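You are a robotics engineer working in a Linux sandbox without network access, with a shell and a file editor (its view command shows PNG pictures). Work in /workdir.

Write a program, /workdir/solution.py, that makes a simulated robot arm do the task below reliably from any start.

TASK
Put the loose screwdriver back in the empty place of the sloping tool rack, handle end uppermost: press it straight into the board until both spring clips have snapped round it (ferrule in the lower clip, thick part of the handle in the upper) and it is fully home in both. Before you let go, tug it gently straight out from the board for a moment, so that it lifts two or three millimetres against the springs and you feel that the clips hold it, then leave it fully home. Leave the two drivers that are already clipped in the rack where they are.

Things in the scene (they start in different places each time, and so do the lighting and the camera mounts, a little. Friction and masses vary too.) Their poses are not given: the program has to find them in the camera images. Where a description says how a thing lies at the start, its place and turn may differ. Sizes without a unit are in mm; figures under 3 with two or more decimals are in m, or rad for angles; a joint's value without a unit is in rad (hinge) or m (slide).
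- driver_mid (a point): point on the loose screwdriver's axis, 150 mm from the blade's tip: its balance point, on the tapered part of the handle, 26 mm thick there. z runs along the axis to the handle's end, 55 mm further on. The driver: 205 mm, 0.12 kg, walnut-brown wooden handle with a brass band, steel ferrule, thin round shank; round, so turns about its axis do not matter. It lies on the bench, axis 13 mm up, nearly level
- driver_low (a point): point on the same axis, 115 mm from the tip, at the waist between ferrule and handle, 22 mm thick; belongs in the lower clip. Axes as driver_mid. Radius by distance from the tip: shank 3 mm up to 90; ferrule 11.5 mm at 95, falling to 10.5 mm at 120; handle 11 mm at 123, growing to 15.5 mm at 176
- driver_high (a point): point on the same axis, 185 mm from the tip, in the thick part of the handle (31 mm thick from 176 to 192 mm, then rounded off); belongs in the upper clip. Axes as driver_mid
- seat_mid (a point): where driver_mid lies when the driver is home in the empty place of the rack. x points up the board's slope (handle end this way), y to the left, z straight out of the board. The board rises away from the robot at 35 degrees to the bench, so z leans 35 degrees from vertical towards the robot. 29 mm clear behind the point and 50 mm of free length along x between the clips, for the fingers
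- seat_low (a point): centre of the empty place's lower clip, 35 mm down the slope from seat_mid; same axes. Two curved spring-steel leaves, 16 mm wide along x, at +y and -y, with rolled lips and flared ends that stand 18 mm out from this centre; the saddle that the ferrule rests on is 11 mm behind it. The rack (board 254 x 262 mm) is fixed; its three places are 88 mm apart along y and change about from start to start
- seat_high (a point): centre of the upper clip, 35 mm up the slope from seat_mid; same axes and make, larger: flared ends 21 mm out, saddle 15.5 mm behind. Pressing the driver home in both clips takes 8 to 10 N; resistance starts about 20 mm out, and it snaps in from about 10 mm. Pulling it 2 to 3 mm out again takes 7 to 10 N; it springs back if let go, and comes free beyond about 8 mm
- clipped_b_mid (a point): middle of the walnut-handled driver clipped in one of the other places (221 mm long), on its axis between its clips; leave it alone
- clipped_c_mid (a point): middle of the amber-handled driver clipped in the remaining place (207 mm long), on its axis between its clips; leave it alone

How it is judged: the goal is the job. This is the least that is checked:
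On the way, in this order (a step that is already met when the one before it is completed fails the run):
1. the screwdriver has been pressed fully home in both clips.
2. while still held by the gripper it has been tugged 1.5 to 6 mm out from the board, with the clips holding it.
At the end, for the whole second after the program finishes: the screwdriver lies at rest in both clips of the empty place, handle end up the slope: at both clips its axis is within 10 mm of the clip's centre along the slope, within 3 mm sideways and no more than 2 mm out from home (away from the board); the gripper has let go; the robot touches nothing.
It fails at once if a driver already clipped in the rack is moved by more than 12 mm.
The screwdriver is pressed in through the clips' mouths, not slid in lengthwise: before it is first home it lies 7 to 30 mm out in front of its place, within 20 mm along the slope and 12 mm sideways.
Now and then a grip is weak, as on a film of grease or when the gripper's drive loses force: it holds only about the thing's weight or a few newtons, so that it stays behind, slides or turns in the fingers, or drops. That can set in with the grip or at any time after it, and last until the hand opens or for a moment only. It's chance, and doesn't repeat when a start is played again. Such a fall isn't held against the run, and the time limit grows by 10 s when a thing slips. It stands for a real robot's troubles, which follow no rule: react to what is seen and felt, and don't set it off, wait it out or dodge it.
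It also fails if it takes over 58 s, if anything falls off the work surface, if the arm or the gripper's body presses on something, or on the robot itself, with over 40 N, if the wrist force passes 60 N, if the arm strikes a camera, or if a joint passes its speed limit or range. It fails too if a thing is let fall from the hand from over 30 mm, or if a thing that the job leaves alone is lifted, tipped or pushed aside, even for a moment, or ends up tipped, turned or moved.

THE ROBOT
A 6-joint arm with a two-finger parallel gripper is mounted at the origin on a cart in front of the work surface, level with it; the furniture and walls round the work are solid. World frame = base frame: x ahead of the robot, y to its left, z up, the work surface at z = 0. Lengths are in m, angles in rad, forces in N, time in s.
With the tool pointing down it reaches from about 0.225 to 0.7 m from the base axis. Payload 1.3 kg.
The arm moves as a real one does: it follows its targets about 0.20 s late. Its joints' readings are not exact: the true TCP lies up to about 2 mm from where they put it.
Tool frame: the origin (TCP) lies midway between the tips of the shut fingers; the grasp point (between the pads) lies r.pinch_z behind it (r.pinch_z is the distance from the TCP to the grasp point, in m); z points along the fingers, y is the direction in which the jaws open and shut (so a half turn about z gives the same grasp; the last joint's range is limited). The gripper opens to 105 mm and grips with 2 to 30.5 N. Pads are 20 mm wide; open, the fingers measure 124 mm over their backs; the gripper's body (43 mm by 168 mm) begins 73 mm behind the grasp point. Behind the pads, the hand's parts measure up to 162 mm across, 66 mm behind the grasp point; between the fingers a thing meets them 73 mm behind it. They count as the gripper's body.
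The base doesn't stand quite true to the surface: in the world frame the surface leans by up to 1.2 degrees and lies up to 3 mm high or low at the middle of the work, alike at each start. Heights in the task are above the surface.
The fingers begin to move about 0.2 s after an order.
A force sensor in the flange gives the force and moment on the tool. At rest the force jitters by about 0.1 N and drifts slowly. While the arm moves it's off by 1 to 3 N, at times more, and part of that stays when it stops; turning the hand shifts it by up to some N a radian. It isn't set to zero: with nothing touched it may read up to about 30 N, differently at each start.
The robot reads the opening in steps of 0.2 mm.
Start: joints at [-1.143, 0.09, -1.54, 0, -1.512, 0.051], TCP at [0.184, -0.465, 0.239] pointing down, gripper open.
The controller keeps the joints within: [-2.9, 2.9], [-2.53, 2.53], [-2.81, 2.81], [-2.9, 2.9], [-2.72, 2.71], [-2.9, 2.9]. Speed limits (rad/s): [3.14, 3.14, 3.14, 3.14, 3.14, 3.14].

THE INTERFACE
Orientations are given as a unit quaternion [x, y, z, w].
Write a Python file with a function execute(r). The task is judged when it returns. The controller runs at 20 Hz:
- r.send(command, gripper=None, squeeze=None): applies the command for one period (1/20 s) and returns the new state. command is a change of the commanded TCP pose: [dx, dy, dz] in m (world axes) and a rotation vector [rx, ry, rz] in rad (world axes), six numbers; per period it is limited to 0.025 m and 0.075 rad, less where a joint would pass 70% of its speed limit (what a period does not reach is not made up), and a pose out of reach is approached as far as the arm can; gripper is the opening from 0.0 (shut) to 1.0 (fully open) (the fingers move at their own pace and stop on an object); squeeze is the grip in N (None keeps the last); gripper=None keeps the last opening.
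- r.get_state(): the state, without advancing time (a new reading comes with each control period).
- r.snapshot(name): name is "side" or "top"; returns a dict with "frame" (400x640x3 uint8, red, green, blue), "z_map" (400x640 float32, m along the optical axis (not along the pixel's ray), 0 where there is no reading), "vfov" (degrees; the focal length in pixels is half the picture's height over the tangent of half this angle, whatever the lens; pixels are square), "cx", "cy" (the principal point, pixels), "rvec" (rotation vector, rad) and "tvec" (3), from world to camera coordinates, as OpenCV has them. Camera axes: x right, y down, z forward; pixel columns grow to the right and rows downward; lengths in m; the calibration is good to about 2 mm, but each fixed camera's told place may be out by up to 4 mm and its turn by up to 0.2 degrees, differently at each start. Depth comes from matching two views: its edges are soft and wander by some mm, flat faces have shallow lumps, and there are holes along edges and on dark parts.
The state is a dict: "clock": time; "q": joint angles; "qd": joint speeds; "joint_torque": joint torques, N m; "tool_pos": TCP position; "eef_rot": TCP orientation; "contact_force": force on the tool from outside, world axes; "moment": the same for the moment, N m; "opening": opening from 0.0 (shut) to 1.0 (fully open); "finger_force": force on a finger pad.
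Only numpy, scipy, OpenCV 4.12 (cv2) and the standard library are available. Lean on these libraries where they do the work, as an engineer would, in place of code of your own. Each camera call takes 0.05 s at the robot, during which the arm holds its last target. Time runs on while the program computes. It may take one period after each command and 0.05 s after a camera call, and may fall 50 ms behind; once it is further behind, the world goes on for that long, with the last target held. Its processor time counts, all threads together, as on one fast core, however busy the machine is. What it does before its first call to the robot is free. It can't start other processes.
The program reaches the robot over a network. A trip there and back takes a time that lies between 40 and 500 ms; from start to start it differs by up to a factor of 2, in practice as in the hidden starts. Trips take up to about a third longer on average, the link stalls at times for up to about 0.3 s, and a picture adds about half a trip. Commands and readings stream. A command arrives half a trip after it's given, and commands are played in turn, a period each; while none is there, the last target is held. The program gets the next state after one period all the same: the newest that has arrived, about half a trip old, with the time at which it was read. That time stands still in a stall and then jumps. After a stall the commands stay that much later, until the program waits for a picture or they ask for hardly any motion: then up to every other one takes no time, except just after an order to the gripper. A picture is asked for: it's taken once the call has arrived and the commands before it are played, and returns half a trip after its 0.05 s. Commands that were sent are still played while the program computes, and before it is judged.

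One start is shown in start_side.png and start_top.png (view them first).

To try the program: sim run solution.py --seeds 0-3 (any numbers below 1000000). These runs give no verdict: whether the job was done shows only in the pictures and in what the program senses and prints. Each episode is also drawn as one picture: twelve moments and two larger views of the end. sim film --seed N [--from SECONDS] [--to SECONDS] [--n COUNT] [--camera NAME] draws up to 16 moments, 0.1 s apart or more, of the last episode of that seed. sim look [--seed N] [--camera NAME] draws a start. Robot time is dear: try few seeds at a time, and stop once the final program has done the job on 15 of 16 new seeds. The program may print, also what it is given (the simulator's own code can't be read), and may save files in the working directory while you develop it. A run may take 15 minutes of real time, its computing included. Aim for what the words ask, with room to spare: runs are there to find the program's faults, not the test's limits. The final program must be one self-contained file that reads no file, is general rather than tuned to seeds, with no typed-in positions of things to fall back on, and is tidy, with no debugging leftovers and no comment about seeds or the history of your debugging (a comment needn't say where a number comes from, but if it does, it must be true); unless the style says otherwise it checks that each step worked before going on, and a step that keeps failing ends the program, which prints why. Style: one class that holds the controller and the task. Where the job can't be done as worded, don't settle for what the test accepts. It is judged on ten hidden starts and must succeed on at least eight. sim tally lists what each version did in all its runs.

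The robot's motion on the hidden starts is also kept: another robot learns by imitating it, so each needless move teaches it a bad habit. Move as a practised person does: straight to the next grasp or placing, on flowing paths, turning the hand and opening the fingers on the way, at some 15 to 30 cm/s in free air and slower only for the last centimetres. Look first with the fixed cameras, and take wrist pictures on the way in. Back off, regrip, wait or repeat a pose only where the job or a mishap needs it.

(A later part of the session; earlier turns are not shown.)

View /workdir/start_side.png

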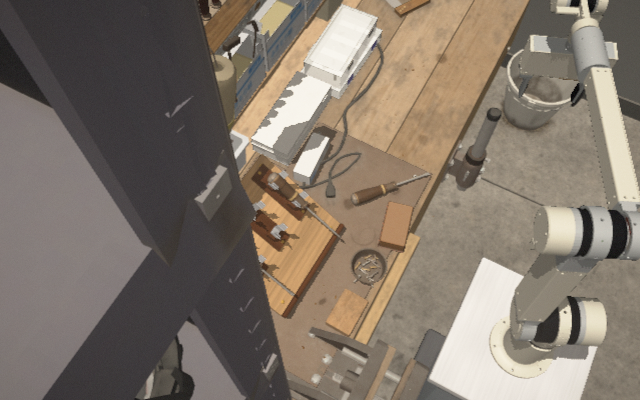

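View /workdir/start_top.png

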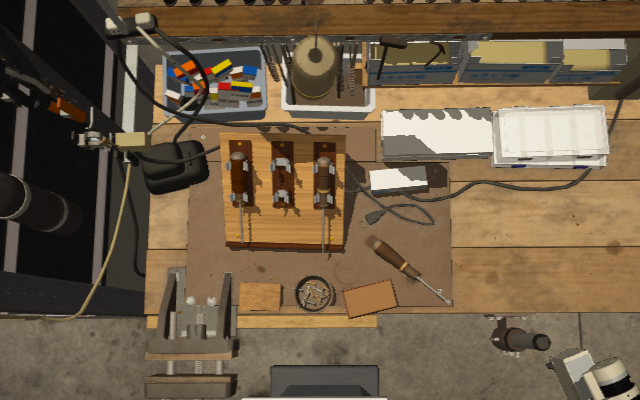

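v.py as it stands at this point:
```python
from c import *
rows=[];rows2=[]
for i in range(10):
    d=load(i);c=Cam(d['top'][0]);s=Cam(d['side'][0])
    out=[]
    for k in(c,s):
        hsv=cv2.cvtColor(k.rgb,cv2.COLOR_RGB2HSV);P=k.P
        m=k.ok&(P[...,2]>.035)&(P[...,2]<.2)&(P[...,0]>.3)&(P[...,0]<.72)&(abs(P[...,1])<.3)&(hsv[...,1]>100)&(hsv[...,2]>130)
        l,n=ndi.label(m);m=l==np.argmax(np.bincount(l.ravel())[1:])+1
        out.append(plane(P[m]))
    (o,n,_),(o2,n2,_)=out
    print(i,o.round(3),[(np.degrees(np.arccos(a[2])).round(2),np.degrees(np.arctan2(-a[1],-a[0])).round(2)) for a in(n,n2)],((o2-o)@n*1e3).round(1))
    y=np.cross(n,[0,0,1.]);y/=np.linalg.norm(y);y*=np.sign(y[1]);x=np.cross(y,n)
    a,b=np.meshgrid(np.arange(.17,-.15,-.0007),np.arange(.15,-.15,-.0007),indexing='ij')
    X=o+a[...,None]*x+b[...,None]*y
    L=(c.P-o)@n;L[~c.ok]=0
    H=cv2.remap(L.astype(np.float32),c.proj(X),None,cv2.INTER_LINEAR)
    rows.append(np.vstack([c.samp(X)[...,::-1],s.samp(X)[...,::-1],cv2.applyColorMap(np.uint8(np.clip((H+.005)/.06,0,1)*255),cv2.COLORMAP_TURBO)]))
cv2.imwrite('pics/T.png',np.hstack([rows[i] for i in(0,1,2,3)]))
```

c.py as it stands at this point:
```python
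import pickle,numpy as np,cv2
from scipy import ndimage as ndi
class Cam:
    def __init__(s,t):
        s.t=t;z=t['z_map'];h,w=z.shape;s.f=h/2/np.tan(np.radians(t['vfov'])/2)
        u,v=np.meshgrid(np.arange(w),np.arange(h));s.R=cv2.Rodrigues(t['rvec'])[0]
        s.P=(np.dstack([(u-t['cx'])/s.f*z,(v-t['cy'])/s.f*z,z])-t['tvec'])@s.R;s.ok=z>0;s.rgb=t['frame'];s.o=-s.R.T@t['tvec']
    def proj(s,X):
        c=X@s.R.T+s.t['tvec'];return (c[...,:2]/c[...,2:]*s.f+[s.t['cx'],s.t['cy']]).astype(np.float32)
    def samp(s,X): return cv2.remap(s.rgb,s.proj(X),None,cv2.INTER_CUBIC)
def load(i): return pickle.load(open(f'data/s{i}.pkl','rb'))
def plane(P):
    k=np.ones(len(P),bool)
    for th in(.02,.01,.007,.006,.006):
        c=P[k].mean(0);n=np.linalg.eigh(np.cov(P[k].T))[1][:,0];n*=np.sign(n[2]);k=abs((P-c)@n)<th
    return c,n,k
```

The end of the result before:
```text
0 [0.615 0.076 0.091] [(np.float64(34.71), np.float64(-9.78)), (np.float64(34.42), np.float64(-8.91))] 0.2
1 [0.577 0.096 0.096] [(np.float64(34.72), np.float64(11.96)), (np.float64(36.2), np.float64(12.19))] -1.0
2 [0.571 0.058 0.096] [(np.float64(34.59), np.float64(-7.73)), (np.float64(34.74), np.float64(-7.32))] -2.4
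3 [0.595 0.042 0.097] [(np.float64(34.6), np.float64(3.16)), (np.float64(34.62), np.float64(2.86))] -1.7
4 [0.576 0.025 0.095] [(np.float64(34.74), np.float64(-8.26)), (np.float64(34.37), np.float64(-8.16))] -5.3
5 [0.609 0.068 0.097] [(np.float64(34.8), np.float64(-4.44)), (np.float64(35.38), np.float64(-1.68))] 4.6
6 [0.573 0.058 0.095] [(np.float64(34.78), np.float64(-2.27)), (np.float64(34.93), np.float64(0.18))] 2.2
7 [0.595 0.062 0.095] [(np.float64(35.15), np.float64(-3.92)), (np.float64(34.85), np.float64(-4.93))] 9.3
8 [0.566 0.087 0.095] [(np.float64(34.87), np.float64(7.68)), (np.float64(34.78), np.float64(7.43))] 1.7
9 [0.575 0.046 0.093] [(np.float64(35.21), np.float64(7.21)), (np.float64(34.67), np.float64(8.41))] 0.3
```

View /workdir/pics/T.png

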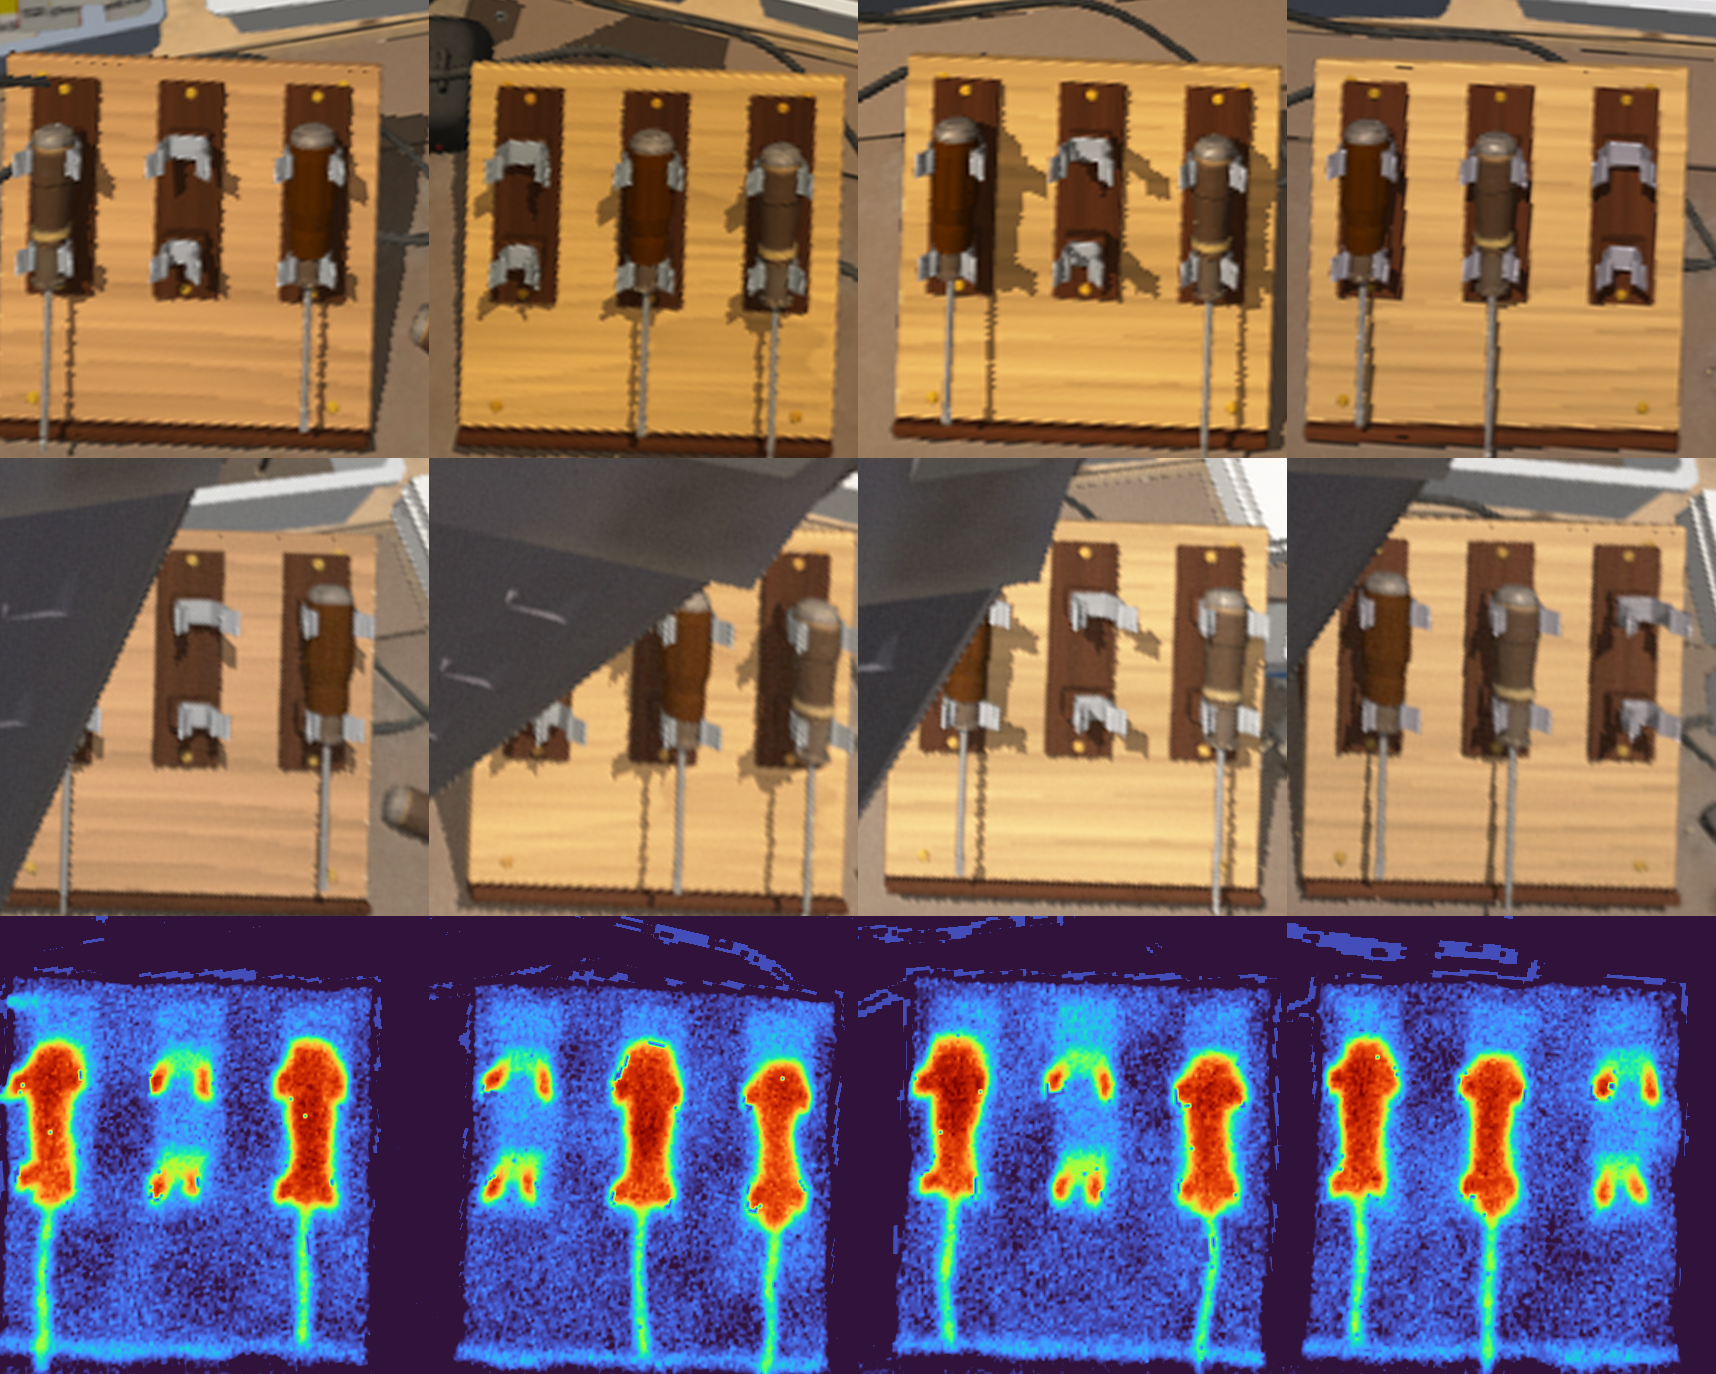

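```bash
cd /workdir; cat > v2.py <<'E'
from c import *
np.set_printoptions(suppress=True,precision=2,linewidth=200)
a,b=np.meshgrid(np.arange(.62,.3,-.001),np.arange(-.2,-.65,-.001),indexing='ij')
ref={};ims=[]
for i in range(10):
    d=load(i);o=[]
    for nm in('top','side'):
        k=Cam(d[nm][0]);P=k.P
        m=k.ok&(abs(P[...,2])<.02)&(P[...,0]>.33)&(P[...,0]<.62)&(P[...,1]<.18)&(P[...,1]>-.3)
        c,n,_=plane(P[m]);z0=c[2]-(n[:2]@([.45,-.1]-c[:2]))/n[2]
        X=np.dstack([a,b,-.008+0.017*(b+.1)])
        g=cv2.cvtColor(k.samp(X),cv2.COLOR_RGB2GRAY).astype(np.float32);g=np.log(g+10);g=cv2.GaussianBlur(g,(0,0),1.5)-cv2.GaussianBlur(g,(0,0),8)
        if i==0: ims.append(k.samp(X)[...,::-1])
        ref.setdefault('r',g);M=np.zeros(g.shape,np.uint8);M[70:290,150:]=1
        cc,W=cv2.findTransformECC(ref['r'],g,np.eye(2,3,dtype=np.float32),cv2.MOTION_TRANSLATION,(3,200,1e-6),M,9)
        o+=[np.degrees(n[:2]),np.array([-W[1,2],-W[0,2],z0*1e3,cc])]
    print(i,*o)
E
python3 v2.py
```

```text
Traceback (most recent call last):
  File "/workdir/v2.py", line 15, in <module>
    cc,W=cv2.findTransformECC(ref['r'],g,np.eye(2,3,dtype=np.float32),cv2.MOTION_TRANSLATION,(3,200,1e-6),M,9)
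         ~~~~~~~~~~~~~~~~~~~~^^^^^^^^^^^^^^^^^^^^^^^^^^^^^^^^^^^^^^^^^^^^^^^^^^^^^^^^^^^^^^^^^^^^^^^^^^^^^^^^^
cv2.error: OpenCV(4.12.0) /io/opencv/modules/video/src/ecc.cpp:589: error: (-7:Iterations do not converge) The algorithm stopped before its convergence. The correlation is going to be minimized. Images may be uncorrelated or non-overlapped in function 'findTransformECC'
```

```bash
cd /workdir; cat > v2.py <<'E'
from c import *
np.set_printoptions(suppress=True,precision=2,linewidth=200)
a,b=np.meshgrid(np.arange(.62,.3,-.0005),np.arange(-.2,-.65,-.0005),indexing='ij')
ref={};ims=[]
for i in range(10):
    d=load(i);o=[]
    for nm in('top','side'):
        k=Cam(d[nm][0]);P=k.P
        m=k.ok&(abs(P[...,2])<.02)&(P[...,0]>.33)&(P[...,0]<.62)&(P[...,1]<.18)&(P[...,1]>-.3)
        c,n,_=plane(P[m]);z0=c[2]-(n[:2]@([.45,-.1]-c[:2]))/n[2]
        X=np.dstack([a,b,-.008+0.017*(b+.1)])
        g=cv2.cvtColor(k.samp(X),cv2.COLOR_RGB2GRAY).astype(np.float32);g=np.log(g+10);g=cv2.GaussianBlur(g,(0,0),3)-cv2.GaussianBlur(g,(0,0),16)
        if i==0: ims.append(k.samp(X)[...,::-1])
        ref.setdefault('r',g[100:560,280:860])
        C=cv2.matchTemplate(g[60:600,240:900],ref['r'],cv2.TM_CCOEFF_NORMED);_,cc,_,l=cv2.minMaxLoc(C)
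        o+=[np.degrees(n[:2]),np.array([(40-l[1])/2,(40-l[0])/2,z0*1e3,cc])]
    print(i,*o)
cv2.imwrite('pics/S.png',np.hstack(ims))
E
python3 v2.py
```

```text
0 [ 0.22 -1.2 ] [ 0.    0.   -4.64  1.  ] [ 0.04 -1.3 ] [-7.   12.   -9.07  0.93]
1 [-0.08 -1.23] [-4.5   5.5  -3.52  0.98] [-0.45 -1.28] [-3.5   1.5  -3.72  0.95]
2 [-0.16 -1.37] [1.5  0.5  0.99 0.98] [-0.09 -1.48] [ 3.5  14.   -2.73  0.93]
3 [-0.04 -1.  ] [-1.   -4.5   1.67  0.98] [-0.05 -0.81] [-2.   -1.   -0.3   0.95]
4 [-0.11 -1.36] [-8.    2.   -1.66  0.97] [ 0.15 -1.27] [-3.    7.   -5.24  0.91]
5 [-0.2  -1.08] [-4.    1.   -5.33  0.95] [-0.02 -1.26] [-2.    4.5   0.24  0.91]
6 [-0.49 -0.99] [ 0.5  -2.5  -0.82  0.96] [-0.44 -1.13] [-1.5   6.    0.78  0.93]
7 [-0.31 -1.29] [ 1.    0.5  -5.13  0.97] [-0.25 -0.98] [-2.    5.    4.13  0.94]
8 [ 0.27 -1.28] [-3.5  -1.   -0.94  0.97] [-0.11 -1.15] [-3.5  -5.   -0.94  0.93]
9 [-0.2  -1.27] [ 3.    1.5  -3.03  0.97] [-0.17 -1.73] [-2.   14.   -7.62  0.91]
```

```bash
cd /workdir; cat > v3.py <<'E'
from c import *
from scipy.optimize import minimize
from scipy.spatial.transform import Rotation as Ro
np.set_printoptions(suppress=True,precision=3,linewidth=200)
def grid(o,x,y,xs,ys):
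    a,b=np.meshgrid(xs,ys,indexing='ij');return o+a[...,None]*x+b[...,None]*y
R=[];D=[];PTS=[];CL=[];DS=[]
for i in range(10):
    d=load(i);k=Cam(d['top'][0]);P=k.P
    hsv=cv2.cvtColor(k.rgb,cv2.COLOR_RGB2HSV)
    m=k.ok&(P[...,2]>.035)&(P[...,2]<.2)&(P[...,0]>.3)&(P[...,0]<.72)&(abs(P[...,1])<.3)&(hsv[...,1]>100)&(hsv[...,2]>130)
    l,n=ndi.label(m);m=l==np.argmax(np.bincount(l.ravel())[1:])+1
    o,n,_=plane(P[m]);y=np.cross(n,[1,0,0.]);y=np.cross([0,0,1],-n);y/=np.linalg.norm(y);x=np.cross(y,n)
    g=np.arange(-.16,.1601,.001);im=k.samp(grid(o,x,y,g,g)).astype(np.float32);f=np.clip(im[...,1]/np.median(im[...,1]),.3,.65)
    A,B=np.meshgrid(np.arange(-85,86),np.arange(-120,121),indexing='ij');T=np.float32(~((abs(A)<=75)&(abs((B+44)%88-44)<=22)))
    best=[]
    for an in np.arange(-4,4,.25):
        W=cv2.getRotationMatrix2D((120,85),an,1);C=cv2.matchTemplate(f,cv2.warpAffine(T,W,T.shape[::-1],borderValue=1),cv2.TM_CCOEFF_NORMED);_,cc,_,l=cv2.minMaxLoc(C);best.append((cc,an,l))
    cc,an,l=max(best);o=o+g[l[1]+85]*x+g[l[0]+120]*y;r=Ro.from_rotvec(n*np.radians(an));x=r.apply(x);y=r.apply(y)
    L=(P[k.ok]-o)@np.c_[x,y,n];hs=[np.median(L[(abs(L[:,0]+.01)<.015)&(abs(L[:,1]-c)<.008)&(abs(L[:,2])<.08),2]) for c in(-.088,0,.088)]
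    e=(np.argmin(hs)-1)*.088;print(i,cc,an,o,np.array(hs)*1e3,np.degrees(y[2]))
    R.append(k.samp(grid(o,x,y,np.arange(.12,-.2,-.0005),np.arange(.15,-.15,-.0005))))
    CL.append([k.samp(grid(o+e*y+h*n,x,y,np.arange(.12,-.2,-.0005),np.arange(.04,-.04,-.0005))) for h in(.004,.02,.052)])
    Q=L-[0,e,0];PTS.append(Q[(abs(Q[:,1])<.03)&(abs(Q[:,0])<.1)&(abs(Q[:,2])<.08)])
im=np.hstack([np.mean(R,0)]+list(np.mean(CL,0))).astype(np.uint8)[...,::-1].copy()
im=cv2.resize(im,None,fx=1.5,fy=1.5,interpolation=cv2.INTER_CUBIC)
for v in range(-180,120,20): cv2.putText(im,'-%d'%v if v>=0 else '- %d'%v,(0,(120-v)*3+4),0,.4,(255,255,255)); im[(120-v)*3,900::4]=255
cv2.imwrite('pics/T.png',im)
Q=np.vstack(PTS)
for s in(Q[:,0]>-.012,Q[:,0]<-.012):
    q=Q[s&(Q[:,2]>.04)];print(q.mean(0)*1e3,np.percentile(q[:,2],[50,90])*1e3,np.mean(abs(q[:,1]))*1e3)
E
python3 v3.py
```

View /workdir/pics/T.png

```text
0 0.7355993986129761 -1.75 [0.647 0.088 0.112] [49.767  7.102 46.254] 0.9963497750015926
1 0.7295091152191162 -2.0 [0.602 0.094 0.113] [43.849 48.142  6.637] 1.1389981140122993
2 0.7492079138755798 -2.0 [0.598 0.041 0.117] [46.403  7.446 46.464] 1.135032216282617
3 0.7220081686973572 -1.5 [0.623 0.045 0.116] [ 6.579 47.113 47.501] 0.8516377347032417
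4 0.7404767870903015 -1.75 [0.601 0.018 0.113] [44.221 46.311  7.   ] 0.9970683693665782
5 0.7501046061515808 -1.0 [0.631 0.076 0.112] [46.146  9.458 46.079] 0.5707073530143739
6 0.7105239033699036 -0.75 [0.601 0.057 0.115] [45.88   7.655 48.126] 0.42782765434584896
7 0.7397961020469666 -2.75 [0.621 0.062 0.113] [ 5.051 44.561 47.094] 1.582571747486893
8 0.7402297854423523 -1.5 [0.595 0.091 0.115] [45.091  6.807 50.197] 0.8574219207892956
9 0.7369815111160278 -1.25 [0.602 0.048 0.112] [47.664 46.012  9.793] 0.720604480048064
[35.425  3.562 45.027] [44.663 49.917] 16.14805433949784
[-34.028   4.215  43.573] [43.088 46.975] 11.565141790597094
```

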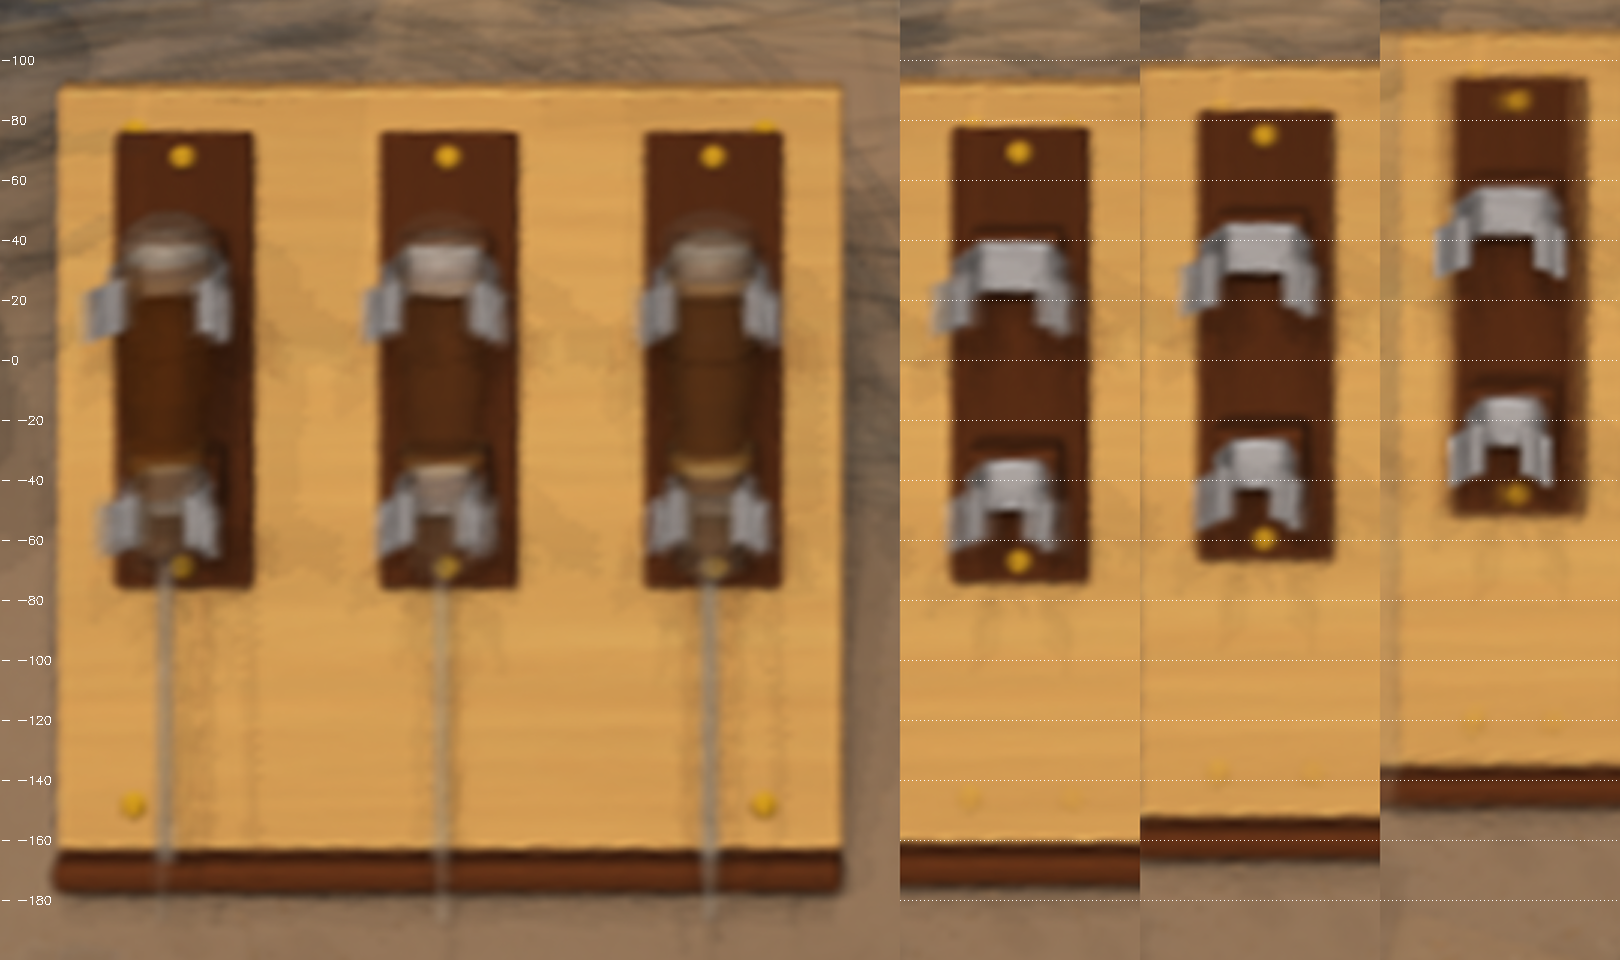

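```bash
cd /workdir; cat > v4.py <<'E'
from c import *
import time
np.set_printoptions(suppress=True,precision=3,linewidth=200)
def grid(o,x,y,xs,ys):
    a,b=np.meshgrid(xs,ys,indexing='ij');return o+a[...,None]*x+b[...,None]*y
def rad(s): return np.interp(s*1e3+150,[-1,0,90,95,120,123,176,192,201,205],[0,3,3,11.5,10.5,11,15.5,15.5,11,0])*1e-3
ims=[]
for i in range(10):
    d=load(i);k=Cam(d['top'][0]);k2=Cam(d['side'][0]);P=k.P
    m=k.ok&(abs(P[...,2])<.02)&(P[...,0]>.33)&(P[...,0]<.62)&(P[...,1]<.18)&(P[...,1]>-.3)
    c,n,_=plane(P[m]);x=np.cross([0,1,0],n);x/=np.linalg.norm(x);y=np.cross(n,x);o=n*(c@n)
    H=np.float32((P-c)@n);H[~k.ok]=0
    G=grid(o+.018*n,x,y,np.arange(.2,.78,.004),np.arange(-.5,.4,.004));Hm=np.clip(cv2.remap(cv2.medianBlur(H,3),k.proj(G),None,1),0,.04)
    best=[];t=time.time()
    A,B=np.mgrid[-20:21,-20:21]*.004
    for an in np.radians(np.arange(0,360,7.5)):
        s=A*np.cos(an)+B*np.sin(an);w=-A*np.sin(an)+B*np.cos(an);r=rad(s)
        T=cv2.GaussianBlur(np.float32(np.where(abs(w)<r,.013+np.sqrt(np.maximum(r*r-w*w,0)),0)),(0,0),.8);M=np.float32((abs(w)<.026)&(abs(s)<.068))
        C=(cv2.matchTemplate(Hm*Hm,M,cv2.TM_CCORR)-2*cv2.matchTemplate(Hm,T*M,cv2.TM_CCORR)+(T*T*M).sum())/M.sum()
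        v,_,l,_=cv2.minMaxLoc(C);C[max(l[1]-10,0):l[1]+10,max(l[0]-10,0):l[0]+10]=1;best.append((v**.5,an,l,C.min()**.5))
    v,an,l,_=min(best);p=G[l[1]+20,l[0]+20];print(i,v,np.degrees(an),p,min([b[3] for b in best]+[b[0] for b in best if np.hypot(*np.subtract(b[2],l))>10]),time.time()-t)
    u=x*np.cos(an)+y*np.sin(an)
    X=grid(p,u,np.cross(n,u),np.arange(.08,-.17,-.0004),np.arange(.03,-.03,-.0004))
    ims.append(np.vstack([k.samp(X),k2.samp(X)]))
im=np.hstack(ims)[...,::-1].copy()
for v in range(-160,80,20): cv2.putText(im,'%d'%v,(0,int((80-v)*2.5)+4),0,.4,(255,255,255)); im[int((80-v)*2.5),::8]=255
cv2.imwrite('pics/T.png',im)
E
python3 v4.py
```

View /workdir/pics/T.png

```text
0 0.003686976444440395 52.50000000000001 [ 0.528 -0.096  0.013] 0.009533895 0.026371240615844727
1 0.002983417792118946 262.5 [ 0.492 -0.236  0.012] 0.008887177513799341 0.02535247802734375
2 0.004005528630501967 37.5 [ 0.504 -0.148  0.018] 0.008528409 0.02656388282775879
3 0.0034689094101425506 345.0 [ 0.52  -0.292  0.016] 0.008663203 0.024384260177612305
4 0.0037911665686774136 119.99999999999999 [ 0.536 -0.2    0.014] 0.009027833 0.026650667190551758
5 0.004028769128534712 97.5 [ 0.508 -0.236  0.01 ] 0.008482775 0.0264279842376709
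6 0.002465933661995208 352.5 [ 0.52  -0.292  0.014] 0.008184521 0.02827310562133789
7 0.0035820836320654362 262.5 [ 0.532 -0.248  0.01 ] 0.007472838 0.027325868606567383
8 0.0028131790438806863 285.0 [ 0.46  -0.232  0.014] 0.009236926107687327 0.026697635650634766
9 0.0039423465933504966 150.0 [ 0.476 -0.208  0.013] 0.008606079198768265 0.02506709098815918
```

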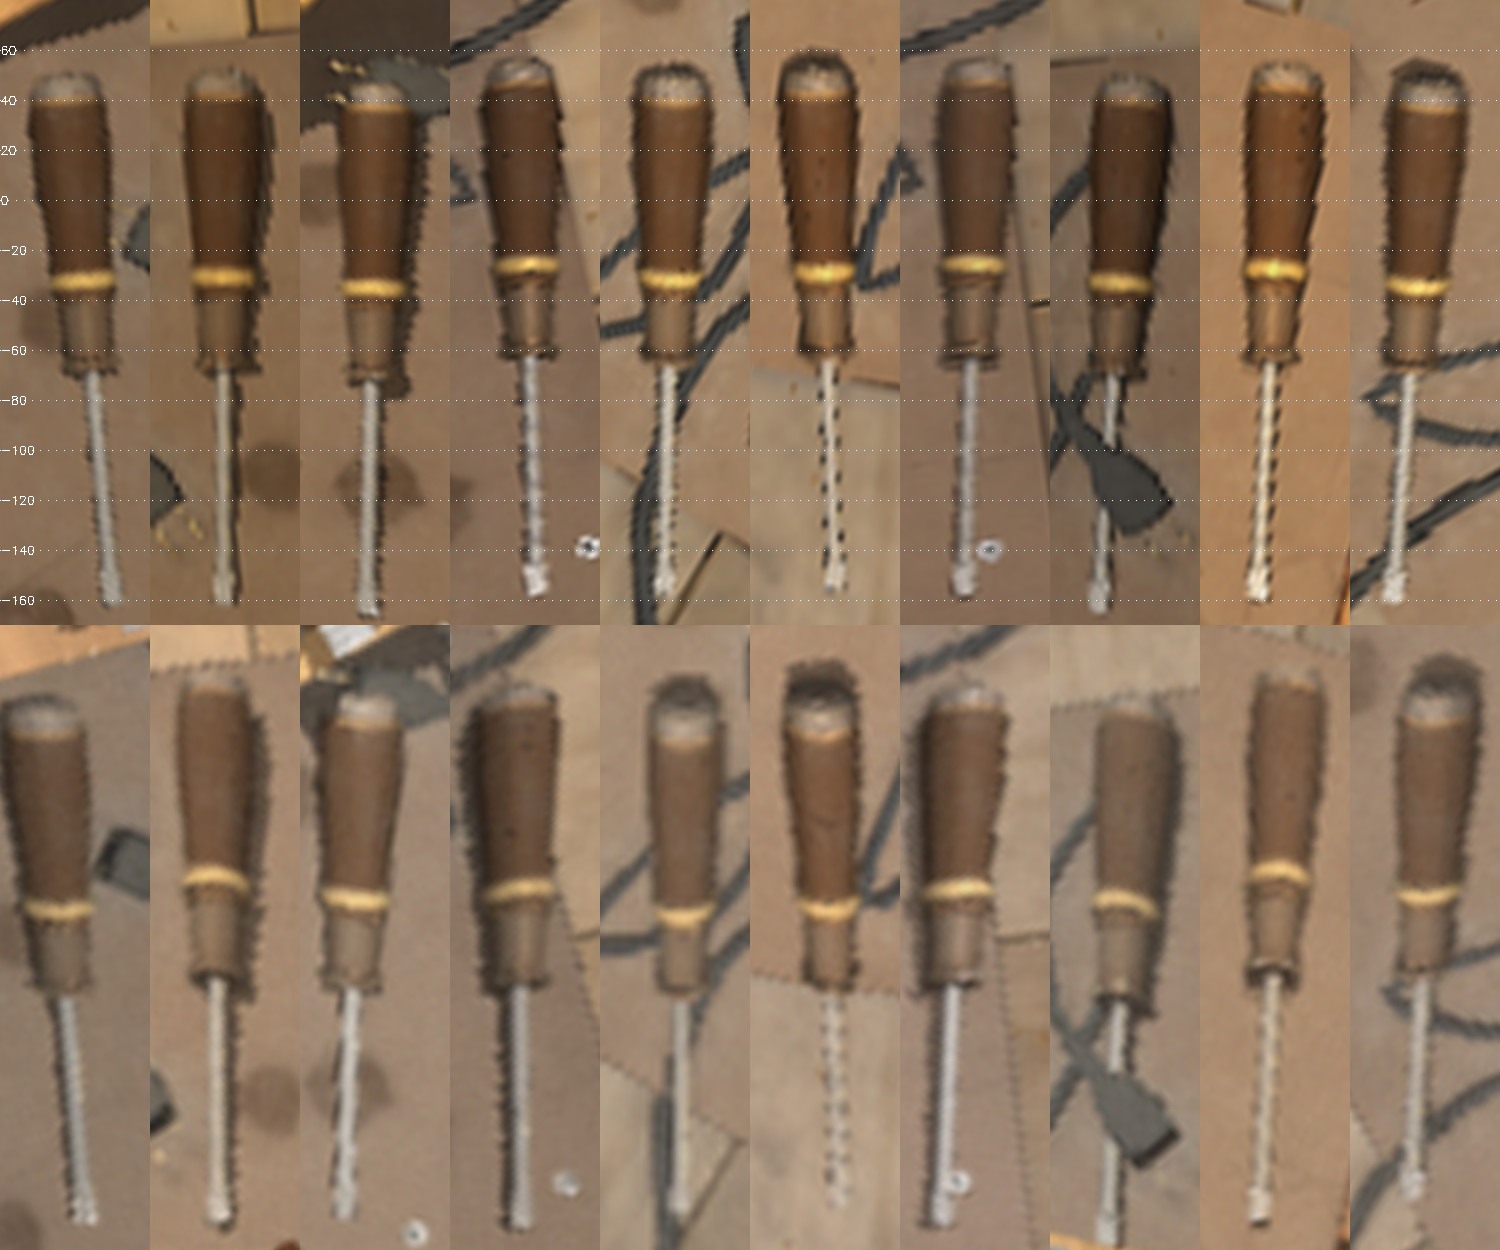

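```bash
cd /workdir; cat > vision.part <<'E'
"""Put the loose screwdriver back into the empty spring clips of the sloping rack."""
from types import SimpleNamespace

import cv2
import numpy as np
from scipy import ndimage
from scipy.interpolate import BPoly
from scipy.spatial.transform import Rotation, Slerp

cv2.setNumThreads(1)

UP = np.array([0.0, 0.0, 1.0])

# The driver, measured along its axis from the balance point towards the handle's end.
PROFILE_AT = np.array([-151, -150, -60, -55, -30, -27, 26, 42, 51, 55]) * 1e-3
PROFILE_RADIUS = np.array([0, 3, 3, 11.5, 10.5, 11, 15.5, 15.5, 11, 0]) * 1e-3
BAND_AT = -0.026
AXIS_HEIGHT = 0.013

# The rack, measured from the board's face behind the middle place.
SLOPE = np.radians(35)
PITCH = 0.088
SEAT_HEIGHT = 0.035
STRIP_LENGTH, STRIP_WIDTH, STRIP_HEIGHT = 0.150, 0.046, 0.006


def unit(v):
    return v / np.linalg.norm(v)


def axes(z, towards_x):
    """Rotation matrix with the given z axis and its x axis nearest to towards_x."""
    y = unit(np.cross(z, towards_x))
    return np.column_stack([np.cross(y, z), y, z])


def ease(s, start=0.0, end=1.0):
    t = np.clip((s - start) / (end - start), 0, 1)
    return t * t * (3 - 2 * t)


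def radius(s):
    return np.interp(s, PROFILE_AT, PROFILE_RADIUS)


def grid(origin, frame, xs, ys):
    """Points of a frame's xy plane, with rows along x and columns along y."""
    return origin + xs[:, None, None] * frame[:, 0] + ys[None, :, None] * frame[:, 1]


def fit_plane(points):
    """A point and the upward normal of the plane that most of the points lie in."""
    near = points
    for tolerance in (0.02, 0.01, 0.007, 0.006, 0.006, 0.006):
        centre = near.mean(axis=0)
        normal = np.linalg.eigh(np.cov(near.T))[1][:, 0]
        near = points[np.abs((points - centre) @ normal) < tolerance]
    return centre, normal * np.sign(normal[2])


def make_view(shot):
    """A snapshot with its camera model and a world point for each pixel."""
    depth = shot["z_map"]
    focal = depth.shape[0] / 2 / np.tan(np.radians(shot["vfov"]) / 2)
    rot = cv2.Rodrigues(np.asarray(shot["rvec"], float))[0]
    eye = -rot.T @ shot["tvec"]
    row, col = np.indices(depth.shape)
    local = np.dstack([(col - shot["cx"]) / focal * depth, (row - shot["cy"]) / focal * depth, depth])
    return SimpleNamespace(rgb=shot["frame"].astype(np.float32), depth=depth, valid=depth > 0, rot=rot, eye=eye,
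                           focal=focal, centre=np.array([shot["cx"], shot["cy"]]), cloud=local @ rot + eye)


def sample(view, image, points):
    """The image's values where a 2-D array of world points appears in the view."""
    local = (points - view.eye) @ view.rot.T
    pixels = local[..., :2] / local[..., 2:] * view.focal + view.centre
    return cv2.remap(image, pixels.astype(np.float32), None, cv2.INTER_LINEAR)


def best_match(image, template):
    """Correlation, row and column of the template's centre where it fits the image best."""
    scores = cv2.matchTemplate(np.float32(image), np.float32(template), cv2.TM_CCOEFF_NORMED)
    _, score, _, (col, row) = cv2.minMaxLoc(scores)
    return score, row + template.shape[0] // 2, col + template.shape[1] // 2


def find_rack(view):
    """Origin and axes of the rack: a sloping face in the depth, then its three dark strips in the colours."""
    smooth = cv2.GaussianBlur(np.float32(view.cloud * view.valid[..., None]), (0, 0), 2.5)
    smooth /= cv2.GaussianBlur(np.float32(view.valid), (0, 0), 2.5)[..., None] + 1e-6
    normals = np.cross(np.gradient(smooth, axis=0), np.gradient(smooth, axis=1))
    normals /= np.linalg.norm(normals, axis=2, keepdims=True) + 1e-12
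    sloping = normals @ [-np.sin(SLOPE), 0, np.cos(SLOPE)] > np.cos(np.radians(22))
    sloping &= (smooth[..., 2] > 0.02) & (smooth[..., 2] < 0.2) & (np.hypot(smooth[..., 0], smooth[..., 1]) < 0.8)
    labels, count = ndimage.label(cv2.morphologyEx(np.uint8(sloping), cv2.MORPH_OPEN, np.ones((7, 7))))
    if count == 0:
        return None
    origin, normal = fit_plane(view.cloud[view.valid & (labels == 1 + np.bincount(labels.ravel())[1:].argmax())])

    span = np.arange(-220, 221) * 1e-3
    frame = axes(normal, UP)
    for turns in (np.arange(-10, 11, 2.0), np.arange(-2, 2.1, 0.25)):
        green = sample(view, view.rgb[..., 1], grid(origin + normal * STRIP_HEIGHT / 2, frame, span, span))
        wood = np.percentile(green[np.ix_(abs(span) < 0.08, abs(span) < 0.08)], 80)
        light = np.clip(green / wood, 0.35, 0.7)
        x, y = np.mgrid[-85:86, -122:123] * 1e-3
        strips = np.float32((abs(x) > STRIP_LENGTH / 2) | (abs((y + PITCH / 2) % PITCH - PITCH / 2) > STRIP_WIDTH / 2 + 1e-6))
        score, row, col, turn = max(
            (*best_match(light, cv2.warpAffine(strips, cv2.getRotationMatrix2D((122, 85), turn, 1),
                                               strips.shape[::-1], borderValue=1)), turn) for turn in turns)
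        origin = origin + frame @ [span[row], span[col], 0]
        frame = frame @ Rotation.from_euler("z", turn, degrees=True).as_matrix()

        x, y, z = ((view.cloud[view.valid] - origin) @ frame).T
        bare = (x > -0.15) & (x < 0.08) & (abs(y) < 0.12) & (abs(z) < 0.02)
        bare &= abs((y + PITCH / 2) % PITCH - PITCH / 2) > np.where(x > -0.09, 0.03, 0.012)
        if bare.sum() < 500:
            return None
        centre, normal = fit_plane(view.cloud[view.valid][bare])
        origin = view.eye + (origin - view.eye) * ((centre - view.eye) @ normal) / ((origin - view.eye) @ normal)
        frame = axes(normal, np.cross(frame[:, 1], normal))
        span = np.arange(-135, 136) * 1e-3
    return (origin, frame) if score > 0.5 else None


def place_heights(view, origin, frame):
    """How far whatever lies between the clips stands out from the board, for the three places."""
    x, y, z = ((view.cloud[view.valid] - origin) @ frame).T
    between = (abs(x) < 0.015) & (z > -0.02)
    patches = [z[between & (abs(y - place * PITCH) < 0.008)] for place in (-1, 0, 1)]
    return np.array([np.median(patch) if len(patch) else np.inf for patch in patches])


def find_bench(view, near):
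    """Origin and axes of the work surface round a point."""
    points = view.cloud[::2, ::2][view.valid[::2, ::2]]
    centre, normal = fit_plane(points[(abs(points[:, 2]) < 0.025) & (np.hypot(*(points - near).T[:2]) < 0.36)])
    return normal * (centre @ normal), axes(normal, [1, 0, 0])


def find_handle(view, origin, frame):
    """Rough balance point and direction of a driver lying on a plane, from its shape in the depth."""
    height = np.float32((view.cloud - origin) @ frame[:, 2] * view.valid)
    cells = grid(origin + frame[:, 2] * 0.018, frame, np.arange(0.15, 0.8, 0.004), np.arange(-0.6, 0.5, 0.004))
    height = np.clip(sample(view, cv2.medianBlur(height, 3), cells), 0, 0.04)
    x, y = np.mgrid[-20:21, -20:21] * 0.004
    fits = []
    for heading in np.radians(np.arange(0, 360, 7.5)):
        along, across = x * np.cos(heading) + y * np.sin(heading), y * np.cos(heading) - x * np.sin(heading)
        bulge = np.sqrt(np.maximum(radius(along) ** 2 - across ** 2, 0))
        shape = cv2.GaussianBlur(np.float32((bulge > 0) * (AXIS_HEIGHT + bulge)), (0, 0), 0.8)
        mask = np.float32((abs(across) < 0.026) & (abs(along) < 0.068))
        misfit, _, (col, row), _ = cv2.minMaxLoc(cv2.matchTemplate(height, shape, cv2.TM_SQDIFF, mask=mask))
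        fits.append((misfit / mask.sum(), heading, row + 20, col + 20))
    _, heading, row, col = min(fits)
    return cells[row, col] + frame[:, 2] * (AXIS_HEIGHT - 0.018), frame @ [np.cos(heading), np.sin(heading), 0]


def unroll(view, mid, direction, along, across):
    """Colours of a driver's near side at a supposed pose, and the direction of the picture's columns."""
    side = unit(np.cross(view.eye - mid, direction))
    bulge = np.sqrt(np.maximum(radius(along)[:, None] ** 2 - across ** 2, 0))
    points = grid(mid, np.column_stack([direction, side]), along, across) + bulge[..., None] * np.cross(direction, side)
    return sample(view, view.rgb, points), side


def refine_driver(view, mid, direction, normal):
    """Balance point and direction from the brass band and the shank, moving only within the given plane."""
    along, across = np.arange(-300, 21) * 5e-4, np.arange(-80, 81) * 5e-4
    x, y = np.mgrid[-14:15, -32:33] * 5e-4
    ring = cv2.GaussianBlur(np.float32((abs(x) < 0.0027) & (abs(y) < 0.0112)), (0, 0), 2)
    round_band, shank = abs(along - BAND_AT) < 0.026, along < -0.07
    for _ in range(2):
        rgb, side = unroll(view, mid, direction, along, across)
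        left = np.cross(normal, direction)
        left /= left @ side
        score, row, col = best_match(rgb[round_band] @ [0.5, 1, -1], ring)
        band_along, band_across = along[round_band][row], across[col]
        ridge = -ndimage.gaussian_filter1d(rgb[shank][..., 2], 4, axis=1, order=2)
        slants = np.arange(-0.18, 0.18, 0.002)
        cols = col + slants[:, None] * (along[shank] - band_along) / 5e-4
        rows = np.broadcast_to(np.arange(shank.sum()), cols.shape)
        slant = slants[ndimage.map_coordinates(ridge, [rows, cols], order=1).sum(axis=1).argmax()]
        band = mid + direction * band_along + left * band_across
        direction = unit(direction + left * slant)
        mid = band - direction * BAND_AT
    return (mid, direction) if score > 0.6 else None

E
cp vision.part vis.py; cat > v5.py <<'E'
from vis import *
import pickle,time
np.set_printoptions(suppress=True,precision=1,linewidth=200)
U=[]
for i in range(10):
    d=pickle.load(open(f'data/s{i}.pkl','rb'))
    for j in range(2):
        t=time.process_time()
        v=make_view(d['top'][j]);s=make_view(d['side'][j]);o,F=find_rack(v);t1=time.process_time()-t
        b,B=find_bench(v,o);m,u=find_handle(v,b,B);m1,u1=refine_driver(v,m,u,B[:,2])
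        b2,B2=find_bench(s,o);m2,u2=refine_driver(s,m1+B2[:,2]*(AXIS_HEIGHT-(m1-b2)@B2[:,2]),u1,B2[:,2])
        print(i,o*1e3,Rotation.from_matrix(F).as_euler('ZYX',degrees=True),np.degrees([np.arccos(F[:,2]@B[:,2]),F[:,1]@B[:,2]]),place_heights(v,o,F)*1e3,m1*1e3,(m2-m1)*1e3,np.degrees([np.arctan2(u1[1],u1[0]),np.cross(u1,u2)[2]]),'%.2f %.2f'%(t1,time.process_time()-t))
    U.append(unroll(v,m1,u1,np.arange(-170,70,.25)*1e-3,np.arange(-25,25,.25)*1e-3)[0])
im=np.uint8(np.mean(U,0)).transpose(1,0,2)[...,::-1];im=cv2.resize(im,None,fx=2,fy=2)
for x in range(-160,70,10): im[::6,(x+170)*8]=255;cv2.putText(im,str(x+150),((x+170)*8+2,15),0,.5,(255,255,255))
cv2.imwrite('pics/T.png',im)
E
OMP_NUM_THREADS=1 python3 v5.py
```

View /workdir/pics/T.png

```text
0 [648.8  87.  113.4] [-12.1 -34.7   1.5] [35.6  0.6] [50.3  7.  46.5] [ 526.  -102.6    8.3] [-4.3  1.1 -4.1] [57.2 -1.6] 0.18 0.45
0 [649.1  87.2 113.2] [-11.9 -34.7   1.6] [35.6  0.8] [51.9  7.3 47.2] [ 526.  -102.6    8. ] [-4.9  1.5 -4.1] [57.2 -1.3] 0.14 0.40
1 [603.4  94.4 113.8] [  9.5 -34.9   1.6] [34.9  0.2] [44.2 50.8  6.3] [ 495.5 -231.8    6.8] [ 2.7 -8.9 -0.1] [-96.9   0.4] 0.13 0.40
1 [602.7  94.7 114.8] [  9.1 -35.2   2. ] [35.3  0.7] [43.6 49.4  4. ] [ 494.9 -231.2    7.9] [ 3.9 -9.5 -1.6] [-97.2   0.8] 0.14 0.40
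2 [599.3  40.4 117.7] [ -9.8 -34.8   1.2] [35.3 -0. ] [46.1  6.2 48.1] [ 496.  -153.2   12.4] [ 4.   3.1 -3.6] [36.9 -2.4] 0.14 0.41
2 [599.5  40.4 117.7] [ -9.9 -35.2   1.4] [35.7  0.2] [46.3  7.1 47.6] [ 495.9 -153.4   12.6] [ 3.9  3.1 -4. ] [36.8 -2.3] 0.15 0.42
3 [624.1  45.7 116.8] [  1.5 -34.8   1.1] [35.2  0.1] [ 6.8 47.8 48. ] [ 519.1 -294.    11.6] [ 0.5 -0.2 -1.4] [-14.   -1.4] 0.14 0.39
3 [624.   45.4 117. ] [  1.1 -34.9   1.5] [35.4  0.4] [ 8.6 45.1 47.2] [ 518.9 -294.6   11.1] [ 0.7  0.5 -0.9] [-14.3  -1. ] 0.13 0.38
4 [602.1  17.6 113.7] [-10.5 -34.9   1.3] [35.5  0.1] [46.5 47.4  7. ] [ 538.2 -204.8    8.4] [ 4.6 -3.7 -3.5] [118.4   1.6] 0.13 0.40
4 [602.4  18.1 113.8] [-10.5 -34.8   1. ] [35.4 -0.1] [45.8 48.1  8.2] [ 538.4 -205.2    8.1] [ 4.1 -2.8 -3.1] [118.4   1.6] 0.13 0.40
5 [632.2  75.5 112.7] [ -5.8 -35.2   0.8] [35.8  0.1] [48.2  8.7 45.9] [ 507.7 -238.4    6.7] [ 0.2 -0.   3.8] [99.2  0.7] 0.13 0.39
5 [632.4  75.1 112.4] [ -5.6 -34.8   1.2] [35.7  0.5] [49.3  8.3 47.2] [ 507.4 -238.5    7. ] [0.1 0.4 4. ] [99.4  0.7] 0.13 0.39
6 [602.3  56.7 114.8] [ -3.5 -34.6   0.8] [34.6 -0.1] [47.1  8.9 49.7] [ 519.6 -294.5    9.7] [-0.7  1.7  1.2] [-10.   -2.7] 0.13 0.38
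6 [602.   56.2 115.4] [ -3.8 -34.8   1.8] [35.1  0.7] [48.   7.7 47.5] [ 519.2 -294.5    9.5] [-0.8  1.7  1.8] [-10.  -3.] 0.13 0.39
7 [621.7  62.6 113.7] [ -7.1 -35.3   1.9] [35.8  0.7] [ 4.8 46.1 47.8] [ 534.8 -241.1    5.4] [-1.4  2.7  9.6] [-101.2    1.6] 0.13 0.40
7 [621.4  62.6 113. ] [ -7.1 -35.2   1.9] [35.4  0.7] [ 6.9 44.6 48. ] [ 534.8 -241.1    6. ] [-0.8  2.5  8.6] [-101.2    1.8] 0.13 0.39
8 [595.8  91.1 115.5] [  5.6 -34.9   1.1] [35.4  0.2] [46.7  7.4 50.9] [ 458.2 -230.5   11.1] [ 0.4 -7.1 -0.8] [-78.4   0. ] 0.13 0.39
8 [595.6  90.5 116.4] [  6.  -35.1   1.2] [35.5  0.2] [43.7  5.3 51. ] [ 458.2 -230.5   10.3] [ 0.5 -7.5 -0.3] [-78.4   0. ] 0.13 0.38
9 [603.3  47.3 112.7] [  5.3 -35.3   1. ] [35.6 -0.1] [48.2 45.5  9.1] [ 482.9 -213.     7.3] [-6.   1.1 -4.5] [145.2   2.3] 0.14 0.41
9 [603.4  47.7 112.9] [  5.4 -35.2   1.4] [35.3  0.2] [47.5 46.1  8.6] [ 483.2 -212.5    7.2] [-5.9  0.3 -4.9] [144.9   2.5] 0.13 0.40
```

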